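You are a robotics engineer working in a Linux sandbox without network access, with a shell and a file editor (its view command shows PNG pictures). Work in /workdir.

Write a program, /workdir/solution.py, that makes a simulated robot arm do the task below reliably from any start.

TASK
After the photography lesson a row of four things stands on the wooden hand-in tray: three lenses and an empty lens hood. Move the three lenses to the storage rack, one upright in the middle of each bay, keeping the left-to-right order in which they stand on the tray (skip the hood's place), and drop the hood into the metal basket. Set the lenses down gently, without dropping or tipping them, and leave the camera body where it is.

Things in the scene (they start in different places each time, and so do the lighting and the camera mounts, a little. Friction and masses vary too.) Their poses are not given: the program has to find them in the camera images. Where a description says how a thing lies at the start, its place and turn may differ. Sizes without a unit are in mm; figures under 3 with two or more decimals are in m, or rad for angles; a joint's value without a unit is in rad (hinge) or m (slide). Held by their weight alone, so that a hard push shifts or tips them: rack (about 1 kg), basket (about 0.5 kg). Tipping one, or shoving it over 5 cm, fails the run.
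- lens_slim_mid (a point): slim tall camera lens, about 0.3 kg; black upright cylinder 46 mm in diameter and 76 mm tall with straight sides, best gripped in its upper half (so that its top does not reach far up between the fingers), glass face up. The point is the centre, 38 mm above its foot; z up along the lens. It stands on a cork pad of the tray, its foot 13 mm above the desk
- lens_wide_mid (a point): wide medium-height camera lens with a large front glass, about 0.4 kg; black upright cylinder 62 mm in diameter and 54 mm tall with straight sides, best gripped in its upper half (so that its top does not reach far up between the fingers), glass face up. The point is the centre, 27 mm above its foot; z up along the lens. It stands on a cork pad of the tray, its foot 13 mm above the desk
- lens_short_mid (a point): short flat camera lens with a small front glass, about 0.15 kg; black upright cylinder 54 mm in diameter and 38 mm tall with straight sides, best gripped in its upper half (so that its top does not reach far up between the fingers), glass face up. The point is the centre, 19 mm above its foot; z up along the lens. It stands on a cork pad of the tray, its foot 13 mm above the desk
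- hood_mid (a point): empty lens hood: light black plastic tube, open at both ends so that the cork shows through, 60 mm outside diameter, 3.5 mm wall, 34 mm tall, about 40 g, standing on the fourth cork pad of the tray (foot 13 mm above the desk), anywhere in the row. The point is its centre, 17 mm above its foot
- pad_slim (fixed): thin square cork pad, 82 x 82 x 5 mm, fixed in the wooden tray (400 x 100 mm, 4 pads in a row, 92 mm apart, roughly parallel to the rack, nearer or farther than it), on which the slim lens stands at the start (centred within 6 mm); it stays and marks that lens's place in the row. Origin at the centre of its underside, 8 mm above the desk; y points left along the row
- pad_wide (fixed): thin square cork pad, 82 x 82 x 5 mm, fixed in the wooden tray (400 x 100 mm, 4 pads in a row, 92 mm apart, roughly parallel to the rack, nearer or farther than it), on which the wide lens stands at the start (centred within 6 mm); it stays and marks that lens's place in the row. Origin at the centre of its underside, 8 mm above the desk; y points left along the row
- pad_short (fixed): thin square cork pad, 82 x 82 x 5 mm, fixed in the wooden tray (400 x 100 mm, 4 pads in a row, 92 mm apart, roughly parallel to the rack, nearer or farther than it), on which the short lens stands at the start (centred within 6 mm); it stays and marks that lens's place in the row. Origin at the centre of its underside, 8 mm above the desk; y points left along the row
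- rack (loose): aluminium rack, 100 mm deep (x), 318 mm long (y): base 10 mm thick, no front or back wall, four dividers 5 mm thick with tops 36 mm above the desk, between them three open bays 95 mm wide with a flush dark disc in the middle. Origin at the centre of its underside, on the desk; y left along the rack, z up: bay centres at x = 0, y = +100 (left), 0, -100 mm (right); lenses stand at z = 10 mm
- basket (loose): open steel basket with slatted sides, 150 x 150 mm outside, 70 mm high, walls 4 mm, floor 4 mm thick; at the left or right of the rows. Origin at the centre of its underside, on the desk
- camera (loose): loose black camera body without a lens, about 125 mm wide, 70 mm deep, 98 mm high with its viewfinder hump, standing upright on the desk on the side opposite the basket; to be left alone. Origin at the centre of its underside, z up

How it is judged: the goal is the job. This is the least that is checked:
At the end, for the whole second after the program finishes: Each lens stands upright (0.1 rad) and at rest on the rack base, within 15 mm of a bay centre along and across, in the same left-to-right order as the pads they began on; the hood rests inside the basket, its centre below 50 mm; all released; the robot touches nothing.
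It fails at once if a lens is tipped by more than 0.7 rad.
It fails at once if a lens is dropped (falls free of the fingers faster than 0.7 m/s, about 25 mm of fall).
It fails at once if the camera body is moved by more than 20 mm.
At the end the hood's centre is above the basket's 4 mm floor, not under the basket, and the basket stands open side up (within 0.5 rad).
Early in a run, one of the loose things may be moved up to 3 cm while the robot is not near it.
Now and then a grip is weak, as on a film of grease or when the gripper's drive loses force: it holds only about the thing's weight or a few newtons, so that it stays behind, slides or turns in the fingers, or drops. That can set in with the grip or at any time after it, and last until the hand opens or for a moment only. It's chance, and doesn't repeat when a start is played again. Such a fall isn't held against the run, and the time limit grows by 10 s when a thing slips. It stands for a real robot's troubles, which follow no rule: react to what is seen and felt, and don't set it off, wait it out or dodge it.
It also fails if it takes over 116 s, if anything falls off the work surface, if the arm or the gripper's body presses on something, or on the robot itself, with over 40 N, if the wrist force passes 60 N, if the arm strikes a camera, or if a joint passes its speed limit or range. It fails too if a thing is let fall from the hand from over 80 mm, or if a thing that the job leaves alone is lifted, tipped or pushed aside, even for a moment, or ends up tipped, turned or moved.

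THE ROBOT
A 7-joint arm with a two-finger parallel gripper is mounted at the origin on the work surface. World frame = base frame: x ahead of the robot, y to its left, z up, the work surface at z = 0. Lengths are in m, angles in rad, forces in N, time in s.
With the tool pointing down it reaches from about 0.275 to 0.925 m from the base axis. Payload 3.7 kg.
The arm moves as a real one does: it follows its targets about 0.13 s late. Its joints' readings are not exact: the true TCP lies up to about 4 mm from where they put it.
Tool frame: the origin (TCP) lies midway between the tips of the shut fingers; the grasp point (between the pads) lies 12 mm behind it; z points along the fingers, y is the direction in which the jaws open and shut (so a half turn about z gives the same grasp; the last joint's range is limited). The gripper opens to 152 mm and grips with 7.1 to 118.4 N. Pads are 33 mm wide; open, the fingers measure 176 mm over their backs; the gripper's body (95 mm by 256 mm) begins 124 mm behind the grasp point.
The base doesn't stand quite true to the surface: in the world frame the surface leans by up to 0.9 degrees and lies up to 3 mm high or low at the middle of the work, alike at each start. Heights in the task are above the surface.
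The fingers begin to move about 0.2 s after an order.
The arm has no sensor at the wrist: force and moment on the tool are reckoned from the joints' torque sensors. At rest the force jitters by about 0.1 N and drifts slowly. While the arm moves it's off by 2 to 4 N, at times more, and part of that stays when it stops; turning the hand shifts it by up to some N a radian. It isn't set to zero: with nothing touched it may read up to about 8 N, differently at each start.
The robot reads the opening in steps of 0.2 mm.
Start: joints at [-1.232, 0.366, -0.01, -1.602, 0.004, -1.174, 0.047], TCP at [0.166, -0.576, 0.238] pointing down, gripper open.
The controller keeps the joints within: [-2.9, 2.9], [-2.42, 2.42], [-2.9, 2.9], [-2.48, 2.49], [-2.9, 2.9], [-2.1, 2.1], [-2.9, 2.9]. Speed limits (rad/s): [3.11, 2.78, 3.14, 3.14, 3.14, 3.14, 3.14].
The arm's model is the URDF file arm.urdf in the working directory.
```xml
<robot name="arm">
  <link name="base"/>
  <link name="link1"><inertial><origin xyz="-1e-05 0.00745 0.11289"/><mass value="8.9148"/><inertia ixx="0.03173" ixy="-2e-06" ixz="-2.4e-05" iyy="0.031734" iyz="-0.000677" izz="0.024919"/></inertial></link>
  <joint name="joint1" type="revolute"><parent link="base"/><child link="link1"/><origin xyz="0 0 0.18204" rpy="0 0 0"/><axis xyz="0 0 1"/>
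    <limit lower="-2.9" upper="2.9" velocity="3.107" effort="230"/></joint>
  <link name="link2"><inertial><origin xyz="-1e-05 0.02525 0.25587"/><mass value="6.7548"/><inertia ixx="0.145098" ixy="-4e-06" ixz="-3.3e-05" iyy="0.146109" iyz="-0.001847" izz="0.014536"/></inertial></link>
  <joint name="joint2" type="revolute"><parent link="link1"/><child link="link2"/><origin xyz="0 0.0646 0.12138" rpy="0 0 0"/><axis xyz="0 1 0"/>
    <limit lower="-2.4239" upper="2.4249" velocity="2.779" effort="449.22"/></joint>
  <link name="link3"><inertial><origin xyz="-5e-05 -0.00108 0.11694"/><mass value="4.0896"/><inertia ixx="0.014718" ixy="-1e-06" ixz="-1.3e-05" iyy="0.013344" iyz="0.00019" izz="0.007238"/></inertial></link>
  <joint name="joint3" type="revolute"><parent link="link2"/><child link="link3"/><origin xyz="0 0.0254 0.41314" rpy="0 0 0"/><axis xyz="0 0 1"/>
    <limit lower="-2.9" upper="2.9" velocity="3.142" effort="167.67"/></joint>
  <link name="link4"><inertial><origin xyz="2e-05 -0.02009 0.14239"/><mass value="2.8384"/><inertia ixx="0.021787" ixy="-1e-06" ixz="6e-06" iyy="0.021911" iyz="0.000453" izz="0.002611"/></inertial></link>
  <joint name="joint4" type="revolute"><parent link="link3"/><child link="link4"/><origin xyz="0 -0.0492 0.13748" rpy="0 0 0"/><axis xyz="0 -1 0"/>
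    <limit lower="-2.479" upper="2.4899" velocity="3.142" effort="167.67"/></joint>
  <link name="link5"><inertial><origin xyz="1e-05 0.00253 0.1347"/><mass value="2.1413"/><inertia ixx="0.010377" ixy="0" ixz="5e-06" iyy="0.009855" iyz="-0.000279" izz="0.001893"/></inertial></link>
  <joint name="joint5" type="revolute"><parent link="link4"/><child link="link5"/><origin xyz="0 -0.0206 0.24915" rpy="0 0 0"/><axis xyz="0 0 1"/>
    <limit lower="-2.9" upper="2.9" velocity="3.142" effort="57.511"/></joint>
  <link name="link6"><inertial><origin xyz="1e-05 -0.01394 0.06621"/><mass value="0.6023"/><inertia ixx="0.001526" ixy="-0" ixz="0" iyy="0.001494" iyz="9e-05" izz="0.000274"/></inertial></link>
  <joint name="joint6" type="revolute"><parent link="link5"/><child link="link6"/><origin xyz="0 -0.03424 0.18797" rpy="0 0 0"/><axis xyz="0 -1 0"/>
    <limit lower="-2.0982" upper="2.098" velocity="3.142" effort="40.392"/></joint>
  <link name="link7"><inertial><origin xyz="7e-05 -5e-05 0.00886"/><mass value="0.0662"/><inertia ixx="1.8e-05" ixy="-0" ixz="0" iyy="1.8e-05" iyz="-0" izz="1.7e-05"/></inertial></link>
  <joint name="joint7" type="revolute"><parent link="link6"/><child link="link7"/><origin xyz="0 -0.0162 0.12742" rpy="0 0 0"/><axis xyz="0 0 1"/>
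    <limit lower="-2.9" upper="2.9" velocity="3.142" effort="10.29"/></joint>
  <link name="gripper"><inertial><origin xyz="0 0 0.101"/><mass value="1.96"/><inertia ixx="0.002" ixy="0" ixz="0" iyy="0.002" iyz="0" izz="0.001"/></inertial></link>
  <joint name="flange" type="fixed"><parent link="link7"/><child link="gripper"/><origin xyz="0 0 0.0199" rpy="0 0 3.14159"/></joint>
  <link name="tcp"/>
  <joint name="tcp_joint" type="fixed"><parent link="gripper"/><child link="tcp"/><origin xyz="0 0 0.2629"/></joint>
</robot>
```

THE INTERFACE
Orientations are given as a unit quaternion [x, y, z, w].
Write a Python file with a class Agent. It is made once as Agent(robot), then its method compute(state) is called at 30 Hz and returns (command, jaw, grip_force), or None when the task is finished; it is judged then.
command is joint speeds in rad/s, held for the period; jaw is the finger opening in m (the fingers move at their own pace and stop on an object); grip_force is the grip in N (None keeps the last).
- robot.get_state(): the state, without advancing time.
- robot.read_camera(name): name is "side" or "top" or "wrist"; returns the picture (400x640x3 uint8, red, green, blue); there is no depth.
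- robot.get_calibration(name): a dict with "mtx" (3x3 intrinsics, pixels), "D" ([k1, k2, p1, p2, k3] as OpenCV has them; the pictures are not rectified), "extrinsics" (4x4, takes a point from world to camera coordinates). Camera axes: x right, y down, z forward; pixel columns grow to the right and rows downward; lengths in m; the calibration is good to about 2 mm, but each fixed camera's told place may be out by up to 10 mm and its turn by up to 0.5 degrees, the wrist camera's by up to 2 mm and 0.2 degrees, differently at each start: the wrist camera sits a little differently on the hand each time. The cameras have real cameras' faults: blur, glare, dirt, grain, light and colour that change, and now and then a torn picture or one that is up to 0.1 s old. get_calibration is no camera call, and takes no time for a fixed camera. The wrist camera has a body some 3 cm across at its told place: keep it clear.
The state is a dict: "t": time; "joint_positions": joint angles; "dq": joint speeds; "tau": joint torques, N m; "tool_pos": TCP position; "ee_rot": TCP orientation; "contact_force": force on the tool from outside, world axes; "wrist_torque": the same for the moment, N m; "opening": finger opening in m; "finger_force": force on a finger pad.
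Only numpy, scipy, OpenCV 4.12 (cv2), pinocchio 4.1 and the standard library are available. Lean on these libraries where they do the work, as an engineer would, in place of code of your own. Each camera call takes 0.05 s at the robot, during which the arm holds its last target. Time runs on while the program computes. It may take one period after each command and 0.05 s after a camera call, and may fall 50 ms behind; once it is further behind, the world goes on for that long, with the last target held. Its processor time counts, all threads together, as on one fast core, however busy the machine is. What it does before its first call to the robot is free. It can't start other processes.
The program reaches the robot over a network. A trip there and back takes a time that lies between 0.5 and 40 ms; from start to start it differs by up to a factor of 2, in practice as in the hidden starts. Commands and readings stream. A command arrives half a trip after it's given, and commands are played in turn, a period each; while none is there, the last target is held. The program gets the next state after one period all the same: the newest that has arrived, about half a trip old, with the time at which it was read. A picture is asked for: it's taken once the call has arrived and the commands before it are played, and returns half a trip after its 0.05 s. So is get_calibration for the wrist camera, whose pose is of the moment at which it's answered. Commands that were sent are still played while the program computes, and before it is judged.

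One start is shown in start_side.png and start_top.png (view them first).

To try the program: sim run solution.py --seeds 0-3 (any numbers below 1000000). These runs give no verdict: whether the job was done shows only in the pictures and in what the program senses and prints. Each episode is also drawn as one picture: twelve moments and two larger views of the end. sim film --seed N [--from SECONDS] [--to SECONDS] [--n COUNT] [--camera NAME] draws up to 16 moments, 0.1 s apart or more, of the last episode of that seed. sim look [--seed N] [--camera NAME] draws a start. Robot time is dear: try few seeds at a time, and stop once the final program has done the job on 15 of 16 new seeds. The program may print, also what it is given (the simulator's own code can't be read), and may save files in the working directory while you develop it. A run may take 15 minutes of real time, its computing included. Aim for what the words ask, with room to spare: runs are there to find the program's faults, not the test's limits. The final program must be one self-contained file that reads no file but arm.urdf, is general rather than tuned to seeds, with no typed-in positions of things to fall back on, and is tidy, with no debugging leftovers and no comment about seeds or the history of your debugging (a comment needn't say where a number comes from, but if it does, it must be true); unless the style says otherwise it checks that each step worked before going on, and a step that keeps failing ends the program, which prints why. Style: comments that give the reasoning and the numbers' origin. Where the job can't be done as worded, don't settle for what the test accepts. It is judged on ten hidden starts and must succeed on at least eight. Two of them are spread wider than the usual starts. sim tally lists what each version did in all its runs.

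View /workdir/start_side.png

View /workdir/start_top.png

```bash
cd /workdir; ls -la; cat arm.urdf | head -50; sim --help; sim run --help; sim look --help; sim film --help; nproc; python3 -V
```

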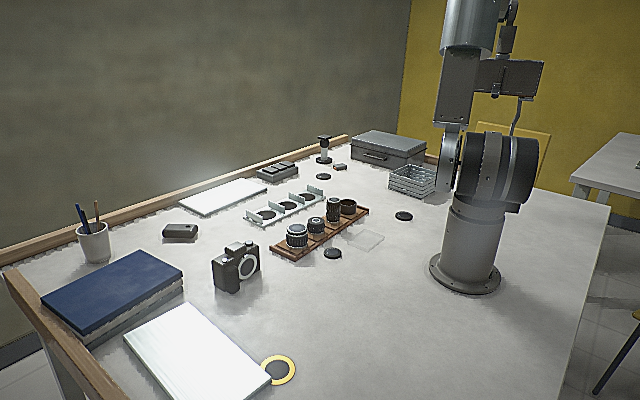

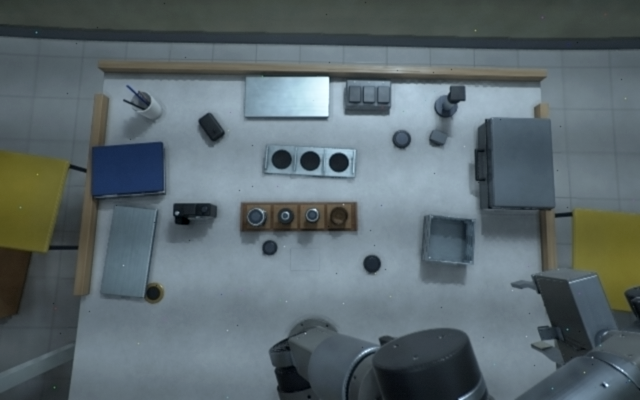

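```text
total 688
drwxr-xr-x  3 agent agent   4096 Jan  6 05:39 .
drwxr-xr-x 23 root  root    4096 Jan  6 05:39 ..
-rw-r--r--  1 agent agent   3485 Jan  1  1970 arm.urdf
drwxr-xr-x  2 agent agent   4096 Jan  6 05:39 pics
-rw-r--r--  1 agent agent 419266 Jan  1  1970 start_side.png
-rw-r--r--  1 agent agent 262841 Jan  1  1970 start_top.png
<robot name="arm">
  <link name="base"/>
  <link name="link1"><inertial><origin xyz="-1e-05 0.00745 0.11289"/><mass value="8.9148"/><inertia ixx="0.03173" ixy="-2e-06" ixz="-2.4e-05" iyy="0.031734" iyz="-0.000677" izz="0.024919"/></inertial></link>
  <joint name="joint1" type="revolute"><parent link="base"/><child link="link1"/><origin xyz="0 0 0.18204" rpy="0 0 0"/><axis xyz="0 0 1"/>
    <limit lower="-2.9" upper="2.9" velocity="3.107" effort="230"/></joint>
  <link name="link2"><inertial><origin xyz="-1e-05 0.02525 0.25587"/><mass value="6.7548"/><inertia ixx="0.145098" ixy="-4e-06" ixz="-3.3e-05" iyy="0.146109" iyz="-0.001847" izz="0.014536"/></inertial></link>
  <joint name="joint2" type="revolute"><parent link="link1"/><child link="link2"/><origin xyz="0 0.0646 0.12138" rpy="0 0 0"/><axis xyz="0 1 0"/>
    <limit lower="-2.4239" upper="2.4249" velocity="2.779" effort="449.22"/></joint>
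  <link name="link3"><inertial><origin xyz="-5e-05 -0.00108 0.11694"/><mass value="4.0896"/><inertia ixx="0.014718" ixy="-1e-06" ixz="-1.3e-05" iyy="0.013344" iyz="0.00019" izz="0.007238"/></inertial></link>
  <joint name="joint3" type="revolute"><parent link="link2"/><child link="link3"/><origin xyz="0 0.0254 0.41314" rpy="0 0 0"/><axis xyz="0 0 1"/>
    <limit lower="-2.9" upper="2.9" velocity="3.142" effort="167.67"/></joint>
  <link name="link4"><inertial><origin xyz="2e-05 -0.02009 0.14239"/><mass value="2.8384"/><inertia ixx="0.021787" ixy="-1e-06" ixz="6e-06" iyy="0.021911" iyz="0.000453" izz="0.002611"/></inertial></link>
  <joint name="joint4" type="revolute"><parent link="link3"/><child link="link4"/><origin xyz="0 -0.0492 0.13748" rpy="0 0 0"/><axis xyz="0 -1 0"/>
    <limit lower="-2.479" upper="2.4899" velocity="3.142" effort="167.67"/></joint>
  <link name="link5"><inertial><origin xyz="1e-05 0.00253 0.1347"/><mass value="2.1413"/><inertia ixx="0.010377" ixy="0" ixz="5e-06" iyy="0.009855" iyz="-0.000279" izz="0.001893"/></inertial></link>
  <joint name="joint5" type="revolute"><parent link="link4"/><child link="link5"/><origin xyz="0 -0.0206 0.24915" rpy="0 0 0"/><axis xyz="0 0 1"/>
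    <limit lower="-2.9" upper="2.9" velocity="3.142" effort="57.511"/></joint>
  <link name="link6"><inertial><origin xyz="1e-05 -0.01394 0.06621"/><mass value="0.6023"/><inertia ixx="0.001526" ixy="-0" ixz="0" iyy="0.001494" iyz="9e-05" izz="0.000274"/></inertial></link>
  <joint name="joint6" type="revolute"><parent link="link5"/><child link="link6"/><origin xyz="0 -0.03424 0.18797" rpy="0 0 0"/><axis xyz="0 -1 0"/>
    <limit lower="-2.0982" upper="2.098" velocity="3.142" effort="40.392"/></joint>
  <link name="link7"><inertial><origin xyz="7e-05 -5e-05 0.00886"/><mass value="0.0662"/><inertia ixx="1.8e-05" ixy="-0" ixz="0" iyy="1.8e-05" iyz="-0" izz="1.7e-05"/></inertial></link>
  <joint name="joint7" type="revolute"><parent link="link6"/><child link="link7"/><origin xyz="0 -0.0162 0.12742" rpy="0 0 0"/><axis xyz="0 0 1"/>
    <limit lower="-2.9" upper="2.9" velocity="3.142" effort="10.29"/></joint>
  <link name="gripper"><inertial><origin xyz="0 0 0.101"/><mass value="1.96"/><inertia ixx="0.002" ixy="0" ixz="0" iyy="0.002" iyz="0" izz="0.001"/></inertial></link>
  <joint name="flange" type="fixed"><parent link="link7"/><child link="gripper"/><origin xyz="0 0 0.0199" rpy="0 0 3.14159"/></joint>
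  <link name="tcp"/>
  <joint name="tcp_joint" type="fixed"><parent link="gripper"/><child link="tcp"/><origin xyz="0 0 0.2629"/></joint>
</robot>usage: sim [-h] {run,look,film,tally} ...

positional arguments:
  {run,look,film,tally}

options:
  -h, --help            show this help message and exit
usage: sim run [-h] [--seeds SEEDS] [--film] program

positional arguments:
  program

options:
  -h, --help     show this help message and exit
  --seeds SEEDS
  --film
usage: sim look [-h] [--seed SEED] [--camera CAMERA]

options:
  -h, --help       show this help message and exit
  --seed SEED
  --camera CAMERA
usage: sim film [-h] [--seed SEED] [--from START] [--to STOP] [--n N]
                [--camera CAMERA]

options:
  -h, --help       show this help message and exit
  --seed SEED
  --from START
  --to STOP
  --n N
  --camera CAMERA
4
Python 3.13.15
```

```bash
cd /workdir; for s in 1 2 3 4 5 6; do sim look --seed $s --camera top; done; sim look --seed 1 --camera wrist; ls pics; sim tally
```

```text
picture: /workdir/pics/look_1.png
picture: /workdir/pics/look_2.png
picture: /workdir/pics/look_3.png
picture: /workdir/pics/look_4.png
picture: /workdir/pics/look_5.png
picture: /workdir/pics/look_6.png
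picture: /workdir/pics/look_7.png
look_1.png
look_2.png
look_3.png
look_4.png
look_5.png
look_6.png
look_7.png
no runs yet
```

```bash
cd /workdir; python3 -c "
import cv2,numpy as np
im=[cv2.imread(f'pics/look_{i}.png') for i in range(1,8)]
print([i.shape for i in im])
cv2.imwrite('m.png',np.vstack([np.hstack(im[i:i+2]) for i in (0,2,4)]))"
```

View /workdir/m.png

View /workdir/pics/look_7.png

```text
[(400, 640, 3), (400, 640, 3), (400, 640, 3), (400, 640, 3), (400, 640, 3), (400, 640, 3), (400, 640, 3)]
```

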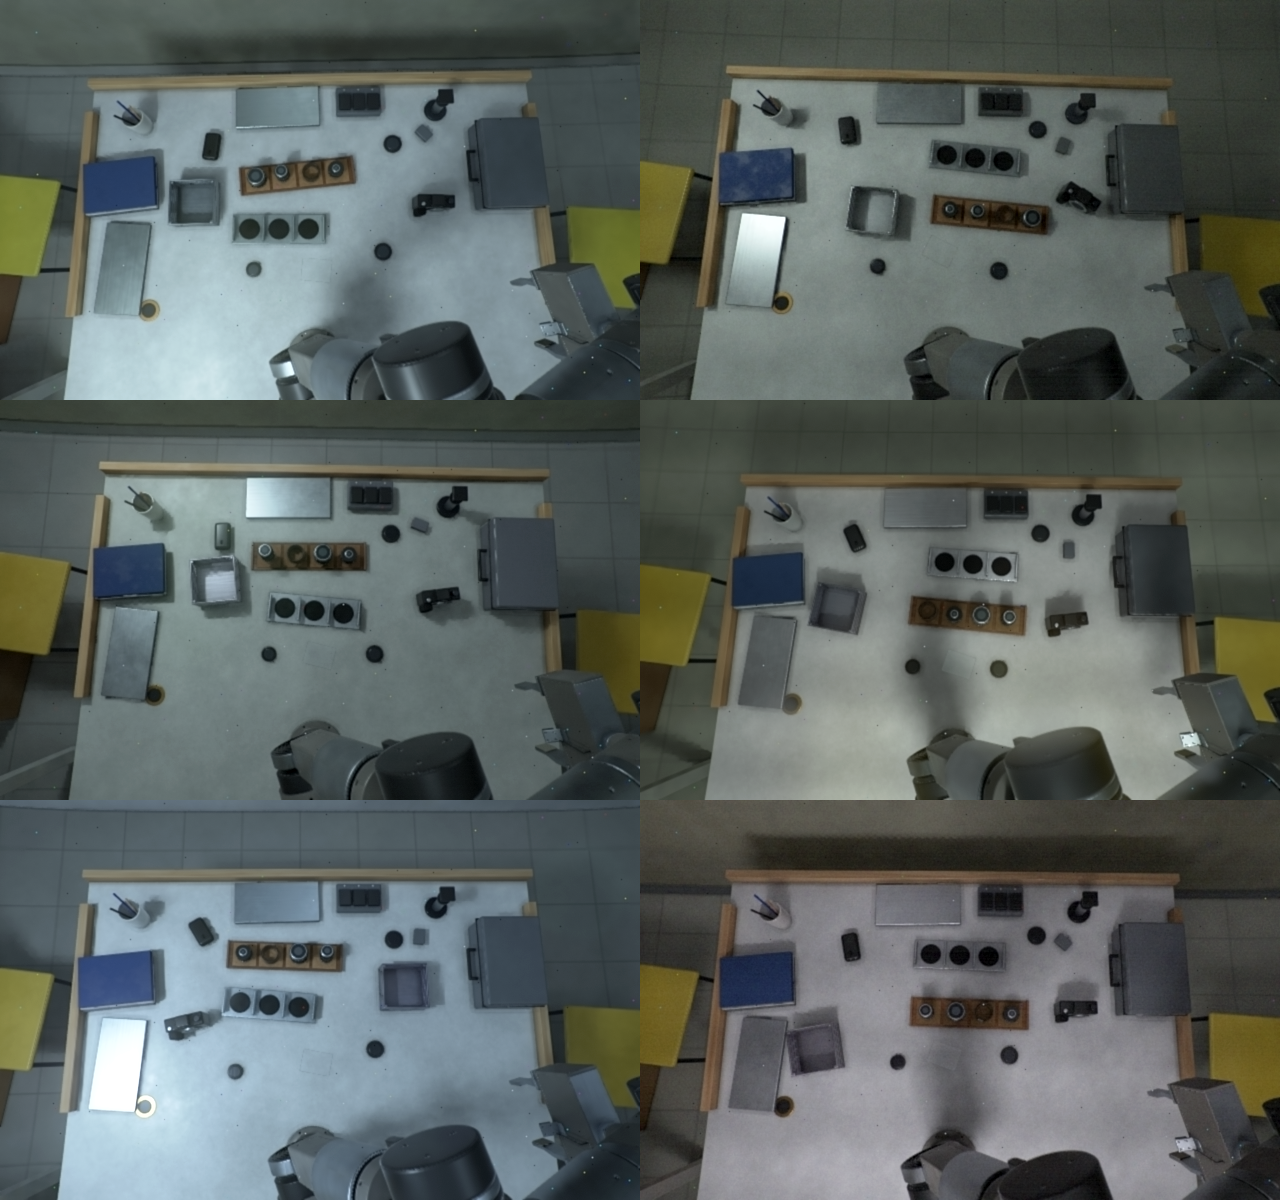

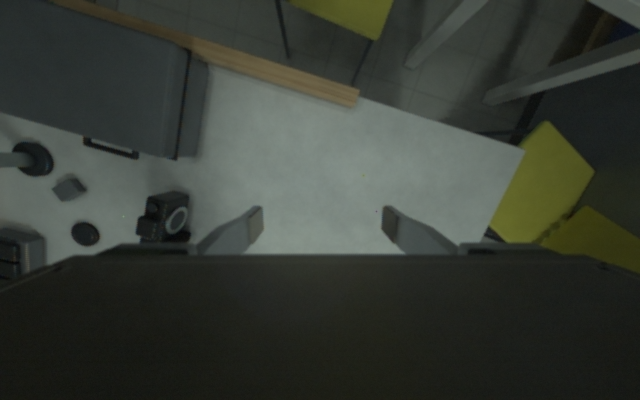

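```bash
cd /workdir; mkdir -p d; cat > p0.py <<'E'
import numpy as np, pickle
from scipy.spatial.transform import Rotation as R
np.set_printoptions(precision=4,suppress=True)
class Agent:
    def __init__(s,r):
        s.r=r
        st=r.get_state(); print(st)
        for n in ('top','side','wrist'):
            c=r.get_calibration(n); print(n,c); print(np.linalg.inv(c['extrinsics']))
        T=np.eye(4);T[:3,:3]=R.from_quat(st['ee_rot']).as_matrix();T[:3,3]=st['tool_pos']
        print(T);print(np.linalg.inv(T)@np.linalg.inv(c['extrinsics']))
    def compute(s,st): return None
E
sim run p0.py --seeds 1
```

```text
seed 1: ran (1.3 s)
  peaks (forces smoothed over 0.04 s; joint_speed as a share of its limit): {'wrist_N': 0.03, 'joint_speed': 0.0}
  printed:
    {'t': 0.0, 'joint_positions': array([-1.2322,  0.3669, -0.01  , -1.6026,  0.004 , -1.1737,  0.0468]), 'dq': array([-0.0008, -0.0001,  0.0004,  0.0011,  0.0007,  0.0003, -0.0001]), 'tau': array([  0.4571, -67.5623,  -2.2327,  20.7899,  -0.9746,  -0.4407,
             0.0096]), 'tool_pos': array([ 0.1662, -0.576 ,  0.2377]), 'ee_rot': array([ 0.7991, -0.6012, -0.0006, -0.0005]), 'contact_force': array([-0.0004, -3.1899, -1.0333]), 'wrist_torque': array([ 0.0054, -0.0055,  0.003 ]), 'finger_force': 0.0, 'opening': 0.15252}
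    top {'mtx': array([[354.9,   0. , 319.5],
           [  0. , 354.9, 199.5],
           [  0. ,   0. ,   1. ]]), 'D': array([-0.05,  0.06,  0.  ,  0.  ,  0.  ]), 'extrinsics': array([[-0.0198, -0.9997, -0.0124, -0.0015],
           [-0.9872,  0.0215, -0.1581,  0.5062],
           [ 0.1584,  0.0091, -0.9873,  1.144 ],
           [ 0.    ,  0.    ,  0.    ,  1.    ]])}
    [[-0.0198 -0.9872  0.1584  0.3185]
     [-0.9997  0.0215  0.0091 -0.0228]
     [-0.0124 -0.1581 -0.9873  1.2095]
     [ 0.      0.      0.      1.    ]]
    side {'mtx': array([[384.4833,   0.    , 319.5   ],
           [  0.    , 384.4833, 199.5   ],
           [  0.    ,   0.    ,   1.    ]]), 'D': array([-0.,  0.,  0.,  0.,  0.]), 'extrinsics': array([[-0.811 , -0.5847, -0.0207,  0.3997],
           [-0.2318,  0.3535, -0.9063,  0.176 ],
           [ 0.5372, -0.7302, -0.4222,  1.0562],
           [ 0.    ,  0.    ,  0.    ,  1.    ]])}
    [[-0.811  -0.2318  0.5372 -0.2025]
     [-0.5847  0.3535 -0.7302  0.9427]
     [-0.0207 -0.9063 -0.4222  0.6136]
     [ 0.      0.      0.      1.    ]]
    wrist {'mtx': array([[197.1867,   0.    , 317.8467],
           [  0.    , 196.74  , 198.3733],
           [  0.    ,   0.    ,   1.    ]]), 'D': array([0., 0., 0., 0., 0.]), 'extrinsics': array([[-0.9611, -0.276 , -0.0002,  0.0087],
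           [-0.2694,  0.938 ,  0.2183,  0.5577],
           [-0.0601,  0.2099, -0.9759,  0.6173],
           [ 0.    ,  0.    ,  0.    ,  1.    ]])}
    [[-0.9611 -0.2694 -0.0601  0.1957]
     [-0.276   0.938   0.2099 -0.6502]
     [-0.0002  0.2183 -0.9759  0.4807]
     [ 0.      0.      0.      1.    ]]
    [[ 0.2772 -0.9608 -0.0004  0.1662]
     [-0.9608 -0.2772  0.0015 -0.576 ]
     [-0.0015 -0.0001 -1.      0.2377]
     [ 0.      0.      0.      1.    ]]
    [[-0.0012 -0.9762 -0.2168  0.0791]
     [ 1.     -0.0012 -0.0004 -0.0077]
     [ 0.0002 -0.2168  0.9762 -0.243 ]
     [ 0.      0.      0.      1.    ]]
1 run
```

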